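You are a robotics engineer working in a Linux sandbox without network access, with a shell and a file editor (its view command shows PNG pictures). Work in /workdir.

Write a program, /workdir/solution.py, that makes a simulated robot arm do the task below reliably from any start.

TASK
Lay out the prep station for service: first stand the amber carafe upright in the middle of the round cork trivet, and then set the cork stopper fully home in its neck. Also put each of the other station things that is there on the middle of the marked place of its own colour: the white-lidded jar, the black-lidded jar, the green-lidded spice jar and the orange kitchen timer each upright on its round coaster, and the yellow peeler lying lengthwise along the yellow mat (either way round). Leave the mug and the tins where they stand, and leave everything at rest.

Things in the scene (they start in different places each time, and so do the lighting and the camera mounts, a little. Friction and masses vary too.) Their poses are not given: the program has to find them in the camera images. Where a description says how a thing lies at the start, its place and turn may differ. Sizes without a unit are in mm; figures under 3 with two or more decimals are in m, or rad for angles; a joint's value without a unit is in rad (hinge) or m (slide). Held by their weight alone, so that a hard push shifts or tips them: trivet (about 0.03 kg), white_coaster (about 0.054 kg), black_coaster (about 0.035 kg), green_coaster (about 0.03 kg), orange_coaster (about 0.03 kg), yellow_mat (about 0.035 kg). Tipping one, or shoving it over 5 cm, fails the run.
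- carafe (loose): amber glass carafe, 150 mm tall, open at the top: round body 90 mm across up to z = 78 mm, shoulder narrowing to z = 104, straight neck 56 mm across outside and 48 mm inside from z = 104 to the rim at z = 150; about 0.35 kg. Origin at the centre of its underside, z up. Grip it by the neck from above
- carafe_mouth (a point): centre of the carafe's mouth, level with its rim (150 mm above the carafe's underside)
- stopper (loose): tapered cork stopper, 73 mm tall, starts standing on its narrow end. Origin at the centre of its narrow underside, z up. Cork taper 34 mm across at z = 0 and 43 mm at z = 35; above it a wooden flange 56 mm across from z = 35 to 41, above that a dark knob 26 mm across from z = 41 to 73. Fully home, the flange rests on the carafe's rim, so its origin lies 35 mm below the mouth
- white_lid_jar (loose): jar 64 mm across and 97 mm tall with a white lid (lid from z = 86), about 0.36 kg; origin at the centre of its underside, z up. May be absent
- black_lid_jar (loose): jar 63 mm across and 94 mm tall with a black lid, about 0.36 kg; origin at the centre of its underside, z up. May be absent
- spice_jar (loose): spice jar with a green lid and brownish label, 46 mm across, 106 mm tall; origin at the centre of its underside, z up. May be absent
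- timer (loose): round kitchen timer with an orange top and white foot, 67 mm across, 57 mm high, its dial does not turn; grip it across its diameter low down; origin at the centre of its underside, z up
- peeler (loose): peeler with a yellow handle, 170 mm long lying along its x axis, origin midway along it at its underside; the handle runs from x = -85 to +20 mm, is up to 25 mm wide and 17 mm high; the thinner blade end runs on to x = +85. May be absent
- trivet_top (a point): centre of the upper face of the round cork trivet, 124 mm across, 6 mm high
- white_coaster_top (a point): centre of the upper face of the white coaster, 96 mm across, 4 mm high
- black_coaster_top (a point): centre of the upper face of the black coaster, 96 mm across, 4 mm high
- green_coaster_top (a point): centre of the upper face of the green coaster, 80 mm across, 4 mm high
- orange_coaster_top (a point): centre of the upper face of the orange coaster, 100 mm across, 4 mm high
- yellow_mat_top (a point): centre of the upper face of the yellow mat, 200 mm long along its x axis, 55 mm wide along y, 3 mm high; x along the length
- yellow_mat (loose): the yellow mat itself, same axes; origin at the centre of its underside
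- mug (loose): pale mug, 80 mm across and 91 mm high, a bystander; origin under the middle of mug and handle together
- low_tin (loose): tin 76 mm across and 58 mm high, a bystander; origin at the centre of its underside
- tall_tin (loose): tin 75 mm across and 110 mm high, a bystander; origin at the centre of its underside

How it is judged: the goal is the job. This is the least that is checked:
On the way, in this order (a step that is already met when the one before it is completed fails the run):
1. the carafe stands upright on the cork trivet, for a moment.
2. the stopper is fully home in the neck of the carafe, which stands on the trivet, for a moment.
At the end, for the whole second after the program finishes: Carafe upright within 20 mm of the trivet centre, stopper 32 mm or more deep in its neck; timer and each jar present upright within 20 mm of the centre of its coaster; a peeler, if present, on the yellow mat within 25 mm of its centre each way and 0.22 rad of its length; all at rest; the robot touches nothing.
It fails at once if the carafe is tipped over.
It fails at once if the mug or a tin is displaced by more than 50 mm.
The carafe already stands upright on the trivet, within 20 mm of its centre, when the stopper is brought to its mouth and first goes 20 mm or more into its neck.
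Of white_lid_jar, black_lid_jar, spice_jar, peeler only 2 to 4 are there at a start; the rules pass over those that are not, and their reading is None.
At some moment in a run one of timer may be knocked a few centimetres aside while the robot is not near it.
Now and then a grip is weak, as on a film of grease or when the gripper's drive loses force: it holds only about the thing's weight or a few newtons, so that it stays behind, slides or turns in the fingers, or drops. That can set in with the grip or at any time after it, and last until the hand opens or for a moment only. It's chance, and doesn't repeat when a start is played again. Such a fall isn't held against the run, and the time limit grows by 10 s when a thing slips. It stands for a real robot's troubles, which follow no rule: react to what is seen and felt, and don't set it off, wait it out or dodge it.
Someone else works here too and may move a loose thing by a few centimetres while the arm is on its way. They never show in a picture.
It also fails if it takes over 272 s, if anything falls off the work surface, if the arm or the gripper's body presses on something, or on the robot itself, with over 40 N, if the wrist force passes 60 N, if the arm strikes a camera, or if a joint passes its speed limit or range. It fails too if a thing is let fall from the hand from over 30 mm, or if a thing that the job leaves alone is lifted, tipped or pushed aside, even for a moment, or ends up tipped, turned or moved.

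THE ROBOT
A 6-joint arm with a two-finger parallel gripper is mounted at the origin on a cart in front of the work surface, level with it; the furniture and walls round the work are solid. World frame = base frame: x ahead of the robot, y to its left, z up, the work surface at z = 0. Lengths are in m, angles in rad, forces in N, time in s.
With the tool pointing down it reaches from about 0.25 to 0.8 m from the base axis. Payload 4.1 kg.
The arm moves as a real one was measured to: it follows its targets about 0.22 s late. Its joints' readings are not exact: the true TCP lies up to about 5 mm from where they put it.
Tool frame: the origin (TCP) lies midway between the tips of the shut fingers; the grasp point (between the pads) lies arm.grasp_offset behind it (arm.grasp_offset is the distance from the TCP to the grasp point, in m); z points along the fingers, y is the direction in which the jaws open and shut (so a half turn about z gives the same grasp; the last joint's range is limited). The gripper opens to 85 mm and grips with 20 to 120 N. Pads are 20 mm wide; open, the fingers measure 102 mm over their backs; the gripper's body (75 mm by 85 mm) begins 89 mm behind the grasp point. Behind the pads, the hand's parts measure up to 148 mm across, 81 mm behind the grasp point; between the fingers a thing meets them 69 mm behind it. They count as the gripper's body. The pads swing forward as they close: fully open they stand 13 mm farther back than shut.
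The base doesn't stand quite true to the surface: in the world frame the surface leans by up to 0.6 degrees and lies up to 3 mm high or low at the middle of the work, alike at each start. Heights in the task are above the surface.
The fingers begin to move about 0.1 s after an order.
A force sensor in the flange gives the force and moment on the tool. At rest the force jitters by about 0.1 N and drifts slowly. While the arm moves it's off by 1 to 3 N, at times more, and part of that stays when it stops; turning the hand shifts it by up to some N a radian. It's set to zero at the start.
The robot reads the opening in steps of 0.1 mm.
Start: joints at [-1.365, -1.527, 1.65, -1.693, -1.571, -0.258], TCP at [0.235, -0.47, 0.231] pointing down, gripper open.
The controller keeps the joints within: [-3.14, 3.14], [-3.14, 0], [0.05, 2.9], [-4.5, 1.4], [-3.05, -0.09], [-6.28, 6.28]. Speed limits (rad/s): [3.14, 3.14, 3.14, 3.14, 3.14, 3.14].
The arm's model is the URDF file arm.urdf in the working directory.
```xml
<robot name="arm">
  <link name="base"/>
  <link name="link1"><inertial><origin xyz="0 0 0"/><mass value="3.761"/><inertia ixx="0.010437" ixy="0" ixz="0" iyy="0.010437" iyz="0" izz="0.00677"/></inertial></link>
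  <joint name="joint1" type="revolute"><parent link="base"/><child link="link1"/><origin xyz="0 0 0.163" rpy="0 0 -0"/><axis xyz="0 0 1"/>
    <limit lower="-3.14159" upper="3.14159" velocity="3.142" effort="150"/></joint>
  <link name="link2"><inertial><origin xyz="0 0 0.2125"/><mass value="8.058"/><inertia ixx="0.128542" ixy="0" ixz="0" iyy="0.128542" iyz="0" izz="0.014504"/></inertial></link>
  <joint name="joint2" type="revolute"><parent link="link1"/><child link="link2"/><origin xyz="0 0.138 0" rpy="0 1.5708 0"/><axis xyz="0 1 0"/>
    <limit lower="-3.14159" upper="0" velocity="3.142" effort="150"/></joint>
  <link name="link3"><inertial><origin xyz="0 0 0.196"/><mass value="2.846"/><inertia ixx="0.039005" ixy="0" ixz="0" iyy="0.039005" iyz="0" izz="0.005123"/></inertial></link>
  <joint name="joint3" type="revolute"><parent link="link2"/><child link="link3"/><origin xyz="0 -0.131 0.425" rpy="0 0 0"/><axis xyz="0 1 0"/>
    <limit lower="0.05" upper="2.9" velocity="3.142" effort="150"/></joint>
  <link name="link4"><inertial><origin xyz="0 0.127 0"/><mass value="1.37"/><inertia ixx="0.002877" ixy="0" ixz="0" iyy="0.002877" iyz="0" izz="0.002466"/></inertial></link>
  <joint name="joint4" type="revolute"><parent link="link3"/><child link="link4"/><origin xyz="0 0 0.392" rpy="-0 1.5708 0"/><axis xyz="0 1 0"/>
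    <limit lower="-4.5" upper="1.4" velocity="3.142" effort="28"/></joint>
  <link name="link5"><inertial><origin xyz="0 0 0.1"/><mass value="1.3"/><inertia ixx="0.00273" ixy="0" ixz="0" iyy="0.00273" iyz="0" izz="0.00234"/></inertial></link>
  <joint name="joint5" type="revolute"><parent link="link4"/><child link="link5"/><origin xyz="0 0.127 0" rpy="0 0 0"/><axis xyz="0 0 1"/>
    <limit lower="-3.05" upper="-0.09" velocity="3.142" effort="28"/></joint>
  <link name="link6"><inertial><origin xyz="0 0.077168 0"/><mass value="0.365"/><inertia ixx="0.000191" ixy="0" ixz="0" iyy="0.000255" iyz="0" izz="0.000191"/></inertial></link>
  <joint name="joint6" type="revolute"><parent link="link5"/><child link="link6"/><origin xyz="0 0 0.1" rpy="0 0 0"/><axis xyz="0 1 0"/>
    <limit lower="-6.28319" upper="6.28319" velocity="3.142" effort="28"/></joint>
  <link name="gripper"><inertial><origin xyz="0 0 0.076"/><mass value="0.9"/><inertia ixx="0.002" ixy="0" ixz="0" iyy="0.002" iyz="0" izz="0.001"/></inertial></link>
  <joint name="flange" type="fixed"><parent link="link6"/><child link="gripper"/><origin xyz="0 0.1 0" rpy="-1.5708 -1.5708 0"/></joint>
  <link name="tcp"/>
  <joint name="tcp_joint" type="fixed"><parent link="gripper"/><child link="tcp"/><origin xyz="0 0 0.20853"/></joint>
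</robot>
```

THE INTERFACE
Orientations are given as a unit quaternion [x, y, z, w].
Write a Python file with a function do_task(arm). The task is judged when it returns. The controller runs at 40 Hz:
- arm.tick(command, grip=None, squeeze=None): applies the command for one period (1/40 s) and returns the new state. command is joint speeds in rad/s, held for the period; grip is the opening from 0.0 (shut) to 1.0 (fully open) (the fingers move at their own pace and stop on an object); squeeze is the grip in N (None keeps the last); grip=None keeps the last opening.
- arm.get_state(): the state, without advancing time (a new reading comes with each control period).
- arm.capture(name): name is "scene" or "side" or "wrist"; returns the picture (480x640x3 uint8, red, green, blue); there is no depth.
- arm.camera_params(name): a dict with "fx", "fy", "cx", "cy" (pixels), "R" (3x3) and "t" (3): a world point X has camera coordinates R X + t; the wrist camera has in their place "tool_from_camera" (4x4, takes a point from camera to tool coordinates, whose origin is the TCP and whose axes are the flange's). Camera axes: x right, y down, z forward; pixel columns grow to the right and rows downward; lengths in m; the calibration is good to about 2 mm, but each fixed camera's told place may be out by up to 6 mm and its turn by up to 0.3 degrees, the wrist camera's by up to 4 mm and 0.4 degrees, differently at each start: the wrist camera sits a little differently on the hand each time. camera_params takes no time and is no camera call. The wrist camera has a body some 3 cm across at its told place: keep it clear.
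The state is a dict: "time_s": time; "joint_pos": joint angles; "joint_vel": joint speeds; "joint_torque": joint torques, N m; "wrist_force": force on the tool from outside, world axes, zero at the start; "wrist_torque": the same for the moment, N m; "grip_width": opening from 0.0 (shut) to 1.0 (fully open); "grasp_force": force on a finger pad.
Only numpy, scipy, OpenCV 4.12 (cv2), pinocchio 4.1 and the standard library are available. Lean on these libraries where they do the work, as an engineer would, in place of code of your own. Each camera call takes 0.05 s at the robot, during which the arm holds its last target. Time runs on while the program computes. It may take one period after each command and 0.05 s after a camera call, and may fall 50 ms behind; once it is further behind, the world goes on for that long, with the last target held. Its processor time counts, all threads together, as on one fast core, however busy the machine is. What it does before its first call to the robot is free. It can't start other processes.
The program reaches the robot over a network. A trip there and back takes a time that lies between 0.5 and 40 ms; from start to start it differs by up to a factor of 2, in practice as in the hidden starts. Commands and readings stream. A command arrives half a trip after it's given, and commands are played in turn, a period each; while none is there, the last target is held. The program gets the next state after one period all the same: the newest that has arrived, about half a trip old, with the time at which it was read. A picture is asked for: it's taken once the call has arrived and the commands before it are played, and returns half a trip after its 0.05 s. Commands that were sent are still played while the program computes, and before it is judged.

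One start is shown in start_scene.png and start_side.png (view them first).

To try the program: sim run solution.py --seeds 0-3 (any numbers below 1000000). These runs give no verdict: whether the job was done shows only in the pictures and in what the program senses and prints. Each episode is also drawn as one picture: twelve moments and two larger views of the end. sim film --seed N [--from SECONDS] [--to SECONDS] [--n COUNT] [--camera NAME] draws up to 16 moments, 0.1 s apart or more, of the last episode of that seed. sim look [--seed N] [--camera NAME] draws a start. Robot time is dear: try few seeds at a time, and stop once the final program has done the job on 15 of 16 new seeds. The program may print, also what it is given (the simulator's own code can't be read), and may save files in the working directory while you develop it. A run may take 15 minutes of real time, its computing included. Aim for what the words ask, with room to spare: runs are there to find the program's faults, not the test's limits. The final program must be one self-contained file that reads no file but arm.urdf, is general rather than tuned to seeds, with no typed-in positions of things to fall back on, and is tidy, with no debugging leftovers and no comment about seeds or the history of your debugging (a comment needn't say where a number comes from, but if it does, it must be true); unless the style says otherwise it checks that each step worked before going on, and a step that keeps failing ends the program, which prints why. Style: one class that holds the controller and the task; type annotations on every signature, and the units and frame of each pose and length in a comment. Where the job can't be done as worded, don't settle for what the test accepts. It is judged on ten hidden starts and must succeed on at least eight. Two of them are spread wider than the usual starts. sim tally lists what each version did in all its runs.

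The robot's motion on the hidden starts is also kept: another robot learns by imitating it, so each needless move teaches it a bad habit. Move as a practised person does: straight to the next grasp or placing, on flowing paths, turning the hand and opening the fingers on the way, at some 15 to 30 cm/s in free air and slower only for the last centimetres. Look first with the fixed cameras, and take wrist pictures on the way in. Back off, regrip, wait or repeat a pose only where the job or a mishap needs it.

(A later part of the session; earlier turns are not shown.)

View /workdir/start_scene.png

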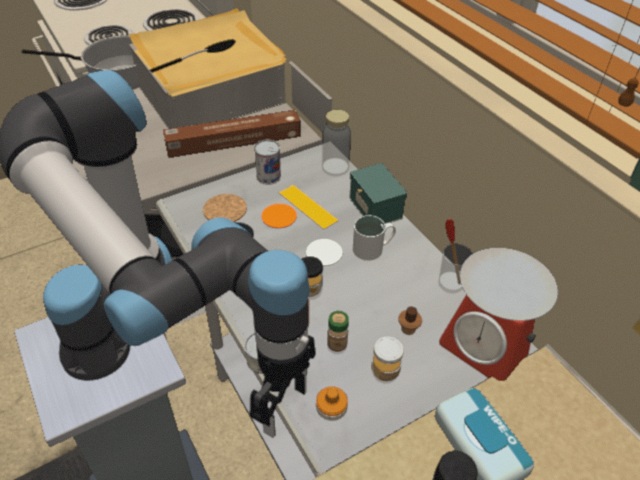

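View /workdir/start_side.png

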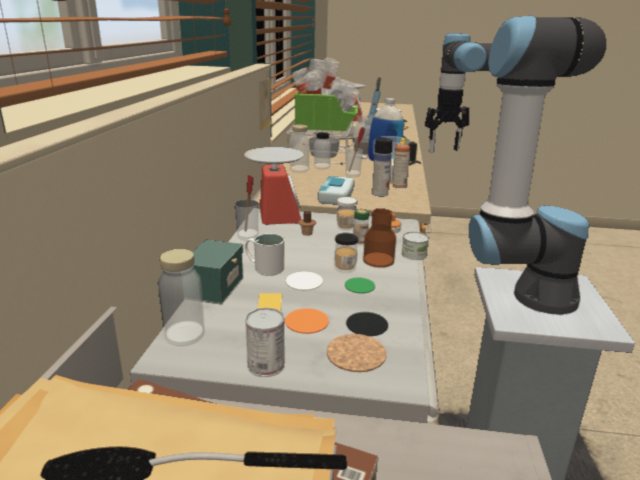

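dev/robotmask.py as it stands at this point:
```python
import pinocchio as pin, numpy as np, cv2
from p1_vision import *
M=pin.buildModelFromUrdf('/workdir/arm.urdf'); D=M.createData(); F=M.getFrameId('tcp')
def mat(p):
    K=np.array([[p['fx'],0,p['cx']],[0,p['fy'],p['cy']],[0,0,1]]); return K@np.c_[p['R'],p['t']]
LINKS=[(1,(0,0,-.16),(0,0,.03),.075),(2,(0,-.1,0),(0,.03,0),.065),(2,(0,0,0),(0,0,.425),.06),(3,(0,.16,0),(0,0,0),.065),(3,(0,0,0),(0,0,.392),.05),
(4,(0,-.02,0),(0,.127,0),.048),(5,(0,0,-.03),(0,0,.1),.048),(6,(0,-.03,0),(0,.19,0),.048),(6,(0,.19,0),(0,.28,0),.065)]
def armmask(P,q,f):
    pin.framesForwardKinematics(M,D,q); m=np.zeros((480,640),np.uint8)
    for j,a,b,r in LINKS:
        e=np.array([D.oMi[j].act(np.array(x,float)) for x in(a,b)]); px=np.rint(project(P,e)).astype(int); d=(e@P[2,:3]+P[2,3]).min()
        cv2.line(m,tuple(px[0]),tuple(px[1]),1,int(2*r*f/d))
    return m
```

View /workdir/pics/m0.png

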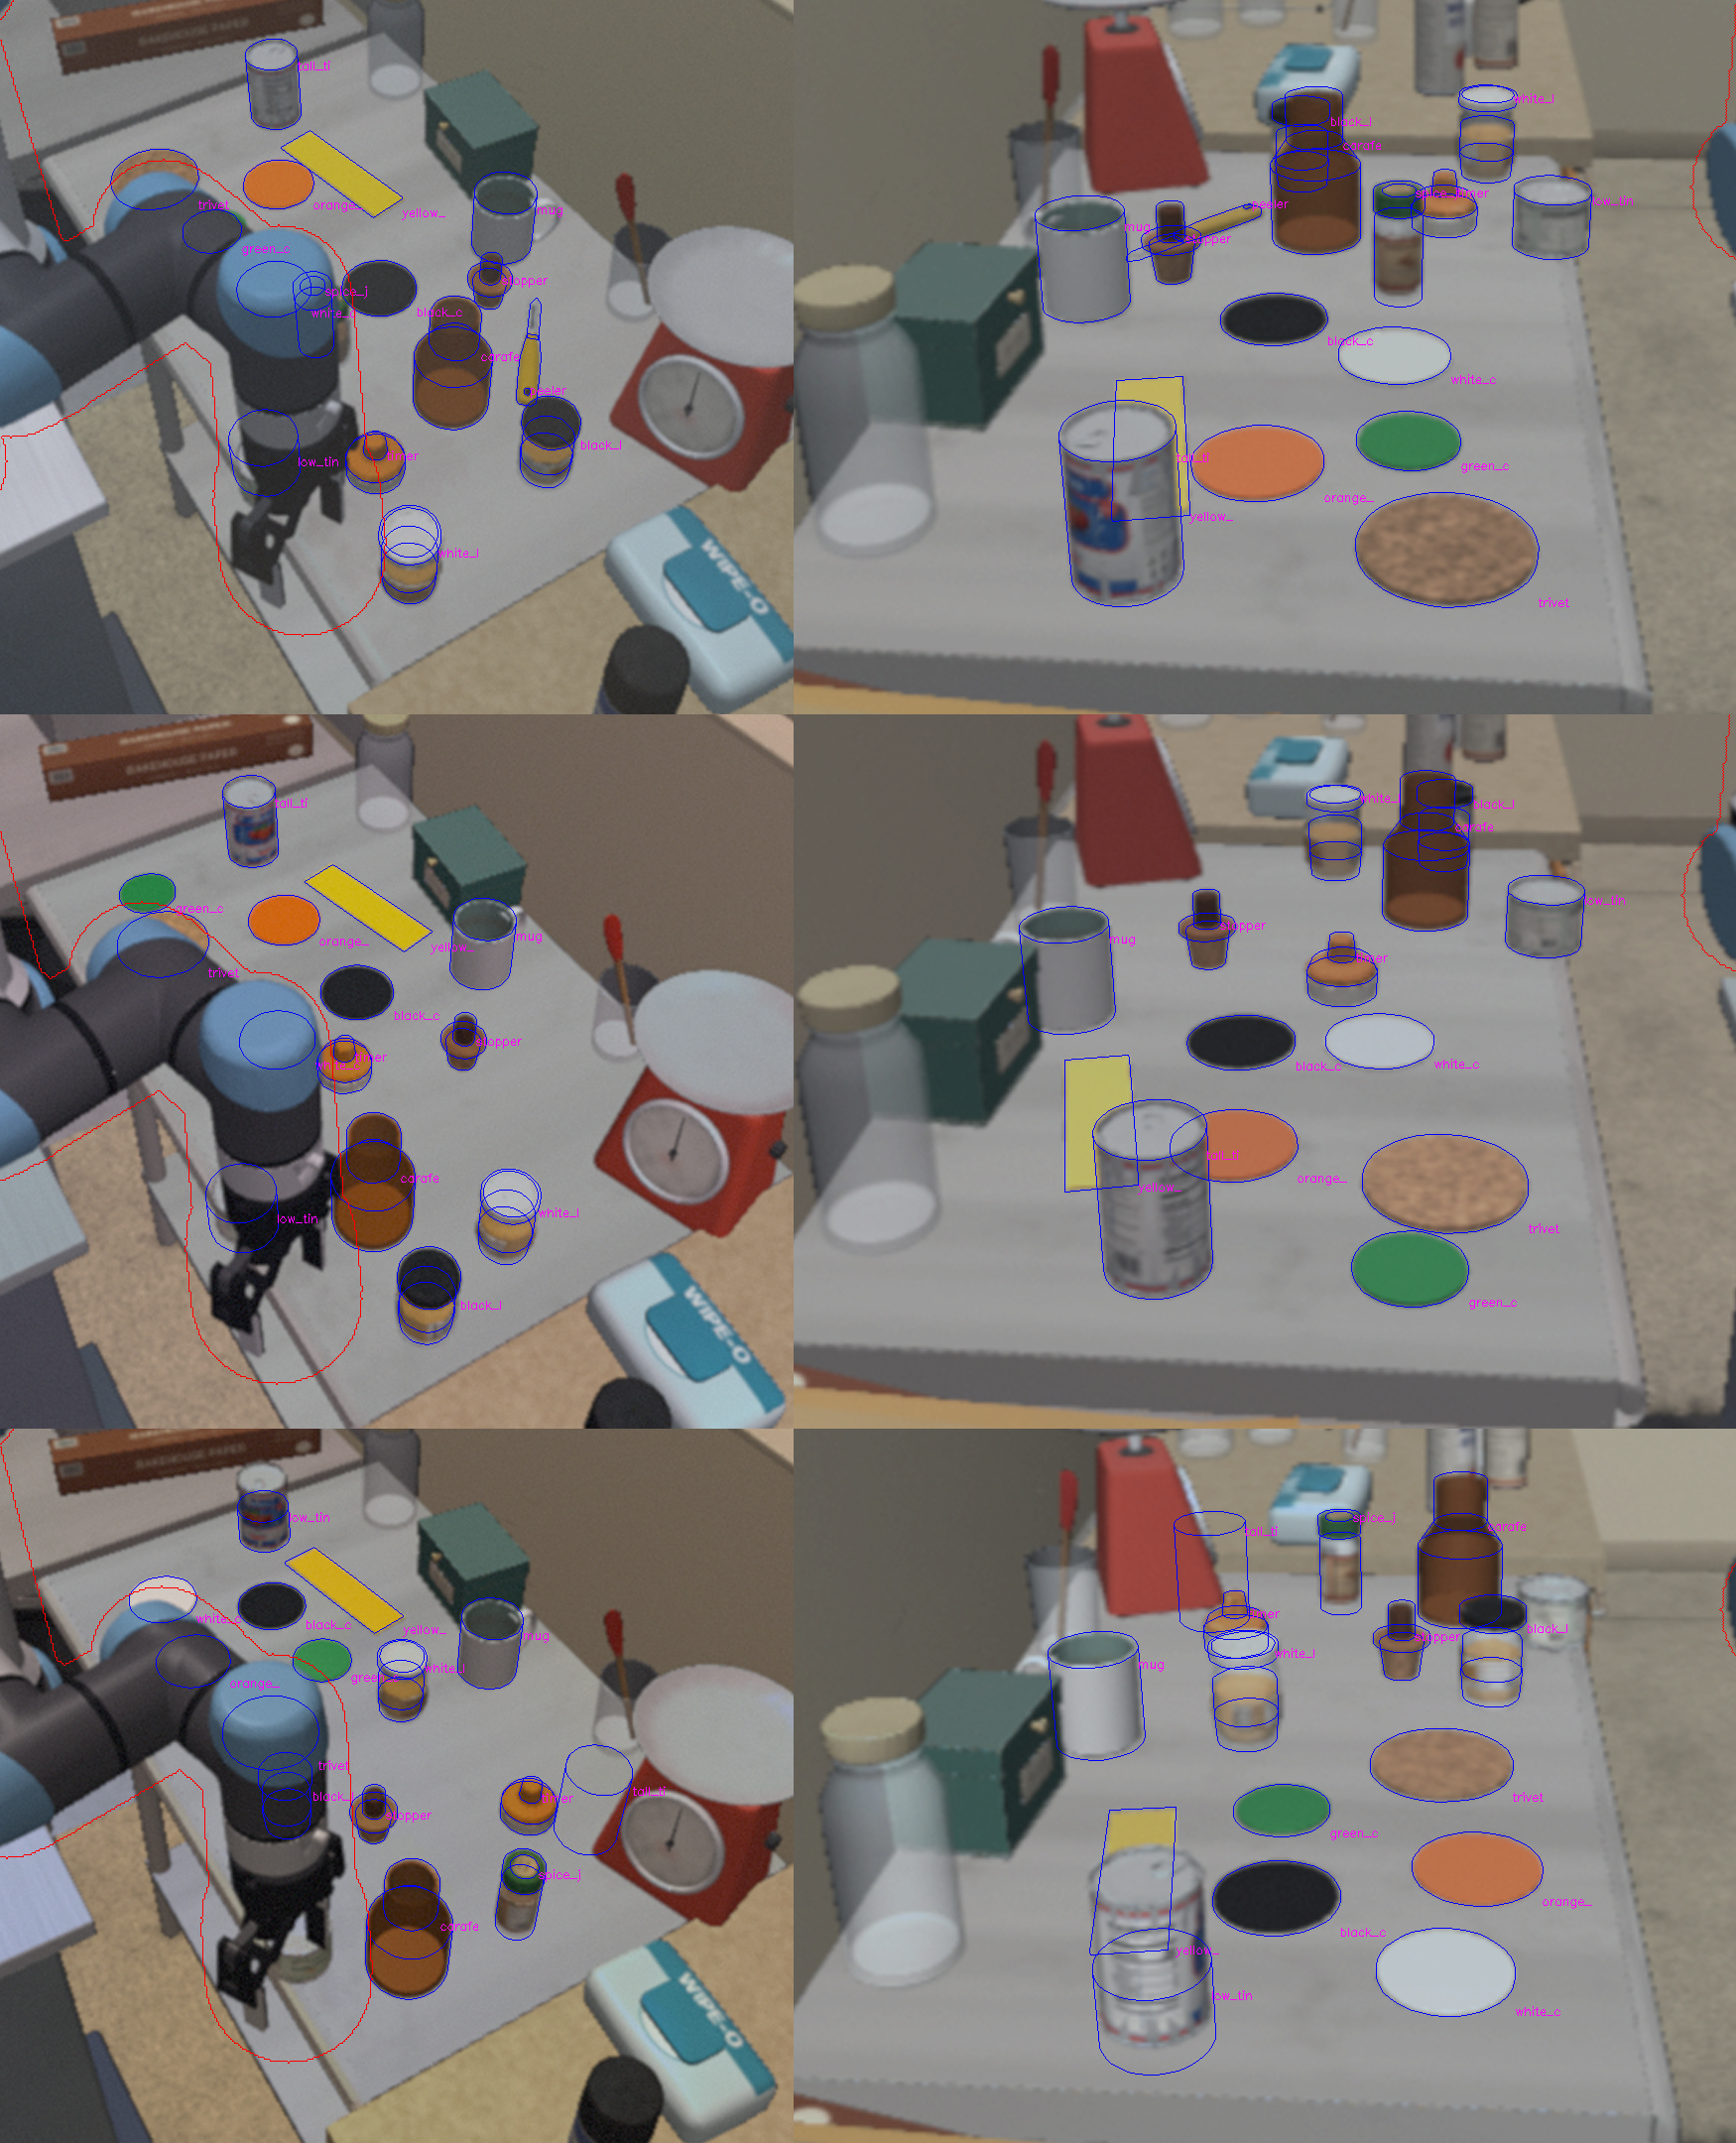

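```bash
cd /workdir; cat > dev/stats.py <<'E'
import sys,pickle; sys.path.insert(0,'dev')
from robotmask import *
np.set_printoptions(precision=2,suppress=True,linewidth=170)
allr=pickle.load(open('data/allr.pkl','rb')); st={}
for s in range(24):
    d=pickle.load(open(f'data/s{s}.pkl','rb'))
    for i,c in enumerate(('scene','side')):
        v=make_view(c,d[c][0],mat(d[c][1]),armmask(mat(d[c][1]),d['state']['joint_pos'],d[c][1]['fx'])); hsv=cv2.cvtColor(v.rgb,cv2.COLOR_RGB2HSV).reshape(-1,3)*[2,1/255,1/110]
        for n,sh in SHAPES.items():
            r=allr.get((s,n,i))
            if r is None or r.edge<.55 or r.seen<.9: continue
            lab,spots=part_labels(v,sh,r.pose)
            for k,(p,sp) in enumerate(zip(sh.parts,spots)):
                P=p.inner[lab[sp[:,1],sp[:,0]]==k+1]
                if len(P)>2: st.setdefault((n,k,c),[]).append(np.median(hsv[flat_index(project(v.matrix,to_world(P,r.pose)))],0))
for k in sorted(st): a=np.array(st[k]); print('%-34s'%str(k),len(a),*[np.percentile(a[:,j],[0,10,50,90,100]) for j in range(3)])
E
python dev/stats.py
```

View /workdir/pics/m3.png

```text
('black_coaster', 0, 'scene')      9 [150. 174. 226. 240. 240.] [0.03 0.04 0.06 0.11 0.15] [0.23 0.24 0.29 0.39 0.41]
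('black_coaster', 0, 'side')       20 [  0.  57. 215. 240. 240.] [0.02 0.03 0.08 0.1  0.11] [0.22 0.23 0.26 0.34 0.45]
('black_lid_jar', 0, 'scene')      16 [24. 25. 32. 36. 55.] [0.07 0.09 0.25 0.34 0.67] [0.5  0.59 0.68 0.75 0.8 ]
('black_lid_jar', 0, 'side')       20 [16.  25.4 33.  38.2 40. ] [0.05 0.1  0.2  0.29 0.43] [0.59 0.61 0.73 1.03 1.14]
('black_lid_jar', 1, 'scene')      16 [34.  34.  36.  37.5 38. ] [0.41 0.47 0.55 0.61 0.64] [0.89 0.89 0.93 0.98 0.99]
('black_lid_jar', 1, 'side')       20 [ 24.   32.   34.   44.2 192. ] [0.04 0.19 0.29 0.39 0.47] [0.75 0.76 0.85 1.07 1.18]
('black_lid_jar', 2, 'scene')      16 [ 50.   60.  187.5 240.  252. ] [0.02 0.03 0.07 0.13 0.14] [0.22 0.23 0.25 0.38 0.42]
('black_lid_jar', 2, 'side')       20 [ 13.   29.  120.  220.3 240. ] [0.02 0.04 0.07 0.09 0.12] [0.22 0.24 0.25 0.38 0.44]
('carafe', 0, 'scene')             7 [22.  23.2 26.  28.8 30. ] [0.71 0.72 0.77 0.83 0.84] [0.75 0.76 0.85 0.9  0.9 ]
('carafe', 0, 'side')              11 [18. 20. 22. 24. 24.] [0.54 0.55 0.58 0.62 0.62] [0.4  0.4  0.46 0.58 0.66]
('carafe', 1, 'scene')             7 [24.  24.  26.  29.4 30. ] [0.58 0.62 0.76 0.81 0.82] [0.49 0.5  0.55 0.72 0.75]
('carafe', 1, 'side')              11 [17. 22. 22. 24. 24.] [0.53 0.54 0.58 0.62 0.62] [0.45 0.45 0.49 0.61 0.64]
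('carafe', 2, 'scene')             7 [22.  23.2 26.  28.8 30. ] [0.48 0.49 0.66 0.72 0.73] [0.43 0.44 0.53 0.61 0.71]
('carafe', 2, 'side')              11 [18. 20. 22. 24. 24.] [0.51 0.53 0.55 0.61 0.62] [0.37 0.38 0.46 0.55 0.58]
('green_coaster', 0, 'scene')      5 [132.  132.  134.  140.4 142. ] [0.54 0.56 0.68 0.68 0.69] [0.83 0.85 0.9  0.97 1.01]
('green_coaster', 0, 'side')       23 [128. 130. 140. 142. 142.] [0.42 0.44 0.53 0.55 0.56] [0.8  0.81 0.89 1.01 1.05]
('low_tin', 0, 'side')             12 [ 20.   32.2  46.  139.6 144. ] [0.03 0.03 0.09 0.16 0.22] [0.54 0.57 0.62 0.72 0.72]
('low_tin', 1, 'side')             12 [ 70.   91.5 192.5 219.  240. ] [0.02 0.02 0.03 0.04 0.04] [0.88 0.88 0.95 1.   1.  ]
('mug', 0, 'scene')                15 [ 16.   17.6  38.  330.  336. ] [0.02 0.06 0.11 0.17 0.25] [0.64 0.67 0.74 0.8  0.87]
('mug', 0, 'side')                 12 [  8.   26.2  33.  265.3 333. ] [0.02 0.04 0.1  0.14 0.2 ] [0.63 0.66 0.75 0.79 0.8 ]
('mug', 1, 'scene')                15 [ 84.   88.2 102.  159.6 175. ] [0.09 0.09 0.1  0.14 0.17] [0.42 0.44 0.5  0.54 0.63]
('mug', 1, 'side')                 12 [ 90.  100.  132.5 174.  180. ] [0.03 0.07 0.08 0.11 0.12] [0.51 0.53 0.58 0.63 0.71]
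('orange_coaster', 0, 'scene')     8 [ 22.   23.4  26.   83.2 205. ] [0.06 0.51 0.83 0.92 0.92] [1.1  1.19 1.31 1.36 1.37]
('orange_coaster', 0, 'side')      18 [14.  17.4 21.  26.  30. ] [0.56 0.58 0.61 0.64 0.65] [1.16 1.16 1.23 1.28 1.32]
('peeler', 0, 'scene')             1 [215. 215. 215. 215. 215.] [0.05 0.05 0.05 0.05 0.05] [0.9 0.9 0.9 0.9 0.9]
('peeler', 0, 'side')              1 [125. 125. 125. 125. 125.] [0.03 0.03 0.03 0.03 0.03] [0.93 0.93 0.93 0.93 0.93]
('peeler', 1, 'scene')             1 [44. 44. 44. 44. 44.] [0.56 0.56 0.56 0.56 0.56] [0.95 0.95 0.95 0.95 0.95]
('peeler', 1, 'side')              1 [40. 40. 40. 40. 40.] [0.49 0.49 0.49 0.49 0.49] [0.95 0.95 0.95 0.95 0.95]
('peeler', 2, 'scene')             1 [43. 43. 43. 43. 43.] [0.44 0.44 0.44 0.44 0.44] [0.47 0.47 0.47 0.47 0.47]
('peeler', 2, 'side')              1 [44. 44. 44. 44. 44.] [0.5 0.5 0.5 0.5 0.5] [0.68 0.68 0.68 0.68 0.68]
('spice_jar', 0, 'scene')          7 [22.  23.2 30.  32.8 34. ] [0.18 0.23 0.31 0.34 0.36] [0.59 0.62 0.73 0.77 0.8 ]
('spice_jar', 0, 'side')           7 [18.  24.  29.  33.2 35. ] [0.05 0.1  0.21 0.4  0.52] [0.62 0.62 0.68 0.89 1.  ]
('spice_jar', 1, 'scene')          7 [114.  114.  116.  118.8 120. ] [0.32 0.38 0.42 0.45 0.45] [0.47 0.48 0.53 0.56 0.59]
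('spice_jar', 1, 'side')           7 [120.  123.6 136.  138.8 140. ] [0.37 0.38 0.39 0.44 0.45] [0.37 0.38 0.44 0.54 0.55]
('spice_jar', 2, 'scene')          7 [37. 37. 40. 41. 41.] [0.34 0.35 0.37 0.38 0.4 ] [0.88 0.89 0.94 0.95 0.95]
('spice_jar', 2, 'side')           7 [48.  49.2 51.  68.  71. ] [0.25 0.25 0.27 0.29 0.29] [0.69 0.7  0.8  0.83 0.84]
('stopper', 0, 'scene')            14 [20. 22. 26. 28. 30.] [0.23 0.26 0.35 0.51 0.56] [0.42 0.49 0.52 0.61 0.67]
('stopper', 0, 'side')             13 [20.  22.4 24.  27.6 30. ] [0.29 0.3  0.34 0.42 0.47] [0.44 0.46 0.55 0.74 0.85]
('stopper', 1, 'scene')            14 [24. 24. 26. 28. 30.] [0.4  0.44 0.5  0.56 0.56] [0.76 0.79 0.82 0.87 0.93]
('stopper', 1, 'side')             13 [20. 22. 24. 24. 26.] [0.4  0.4  0.42 0.46 0.47] [0.74 0.74 0.79 0.85 0.85]
('stopper', 2, 'scene')            14 [16. 18. 18. 22. 24.] [0.19 0.24 0.37 0.52 0.54] [0.4  0.41 0.44 0.51 0.52]
('stopper', 2, 'side')             13 [14.  14.4 18.  21.6 22. ] [0.28 0.3  0.37 0.43 0.44] [0.32 0.32 0.36 0.45 0.52]
('tall_tin', 0, 'scene')           18 [  6.   18.8  34.  321.2 336. ] [0.03 0.08 0.17 0.21 0.28] [0.5  0.54 0.63 0.7  0.73]
('tall_tin', 0, 'side')            17 [  8.   25.8  34.  279.  327. ] [0.03 0.04 0.1  0.18 0.2 ] [0.57 0.58 0.66 0.71 0.75]
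('tall_tin', 1, 'scene')           18 [186.  194.9 209.  216.6 228. ] [0.03 0.04 0.04 0.05 0.06] [0.95 1.01 1.03 1.05 1.07]
('tall_tin', 1, 'side')            17 [195.  201.2 210.  212.4 220. ] [0.03 0.03 0.04 0.04 0.04] [0.89 0.99 1.01 1.04 1.05]
('timer', 0, 'scene')              13 [17.  24.  35.  37.6 41. ] [0.06 0.1  0.2  0.23 0.31] [0.63 0.65 0.76 0.86 0.89]
('timer', 0, 'side')               5 [22. 26. 32. 36. 36.] [0.05 0.09 0.16 0.21 0.24] [0.66 0.67 0.75 0.79 0.81]
('timer', 1, 'scene')              13 [30. 30. 32. 32. 32.] [0.67 0.68 0.77 0.79 0.81] [1.11 1.13 1.14 1.15 1.15]
('timer', 1, 'side')               5 [26. 26. 28. 28. 28.] [0.56 0.56 0.57 0.6  0.61] [1.08 1.08 1.09 1.11 1.11]
('timer', 2, 'scene')              13 [28. 28. 30. 32. 32.] [0.64 0.66 0.77 0.78 0.79] [1.01 1.04 1.09 1.1  1.11]
('timer', 2, 'side')               5 [24.  24.4 26.  26.  26. ] [0.53 0.53 0.55 0.6  0.61] [0.68 0.68 0.77 0.79 0.79]
('trivet', 0, 'scene')             4 [26.  26.6 28.  29.4 30. ] [0.4  0.41 0.44 0.45 0.45] [0.91 0.93 0.99 1.05 1.08]
('trivet', 0, 'side')              20 [24. 24. 28. 30. 31.] [0.29 0.32 0.34 0.37 0.37] [0.88 0.89 0.92 1.04 1.05]
('white_coaster', 0, 'scene')      5 [ 15.   29.   76.  211.2 212. ] [0.04 0.04 0.06 0.09 0.1 ] [1.34 1.34 1.35 1.37 1.37]
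('white_coaster', 0, 'side')       16 [ 34.   66.  197.5 239.  280. ] [0.02 0.03 0.05 0.09 0.1 ] [1.25 1.27 1.34 1.36 1.36]
('white_lid_jar', 0, 'scene')      4 [26.  27.8 32.5 35.1 36. ] [0.13 0.13 0.26 0.44 0.46] [0.55 0.57 0.67 0.76 0.78]
('white_lid_jar', 0, 'side')       5 [30.  30.  30.  31.2 32. ] [0.2  0.21 0.31 0.33 0.33] [0.53 0.55 0.6  0.65 0.67]
('white_lid_jar', 1, 'scene')      4 [34.  34.6 36.  37.4 38. ] [0.14 0.25 0.54 0.57 0.57] [0.68 0.74 0.93 0.98 0.98]
('white_lid_jar', 1, 'side')       5 [32. 32. 34. 34. 34.] [0.31 0.32 0.38 0.43 0.44] [0.74 0.76 0.86 0.95 0.96]
('white_lid_jar', 2, 'scene')      4 [  0.   49.5 181.5 209.2 214. ] [0.01 0.02 0.05 0.09 0.11] [0.88 0.95 1.11 1.16 1.18]
('white_lid_jar', 2, 'side')       5 [ 30.   30.   36.  206.8 210. ] [0.02 0.02 0.05 0.09 0.11] [0.82 0.85 1.05 1.18 1.21]
('white_lid_jar', 3, 'scene')      4 [150.  167.1 211.  220.6 223. ] [0.02 0.02 0.02 0.04 0.05] [1.1  1.12 1.19 1.2  1.2 ]
('white_lid_jar', 3, 'side')       5 [180.  183.2 197.  218.4 220. ] [0.01 0.02 0.04 0.05 0.06] [1.13 1.13 1.16 1.17 1.17]
('yellow_mat', 0, 'scene')         23 [44.  46.4 52.  58.  62. ] [0.71 0.73 0.8  0.84 0.88] [1.2  1.25 1.33 1.37 1.38]
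('yellow_mat', 0, 'side')          10 [44. 44. 52. 60. 60.] [0.45 0.46 0.5  0.53 0.54] [1.16 1.18 1.26 1.28 1.3 ]
```

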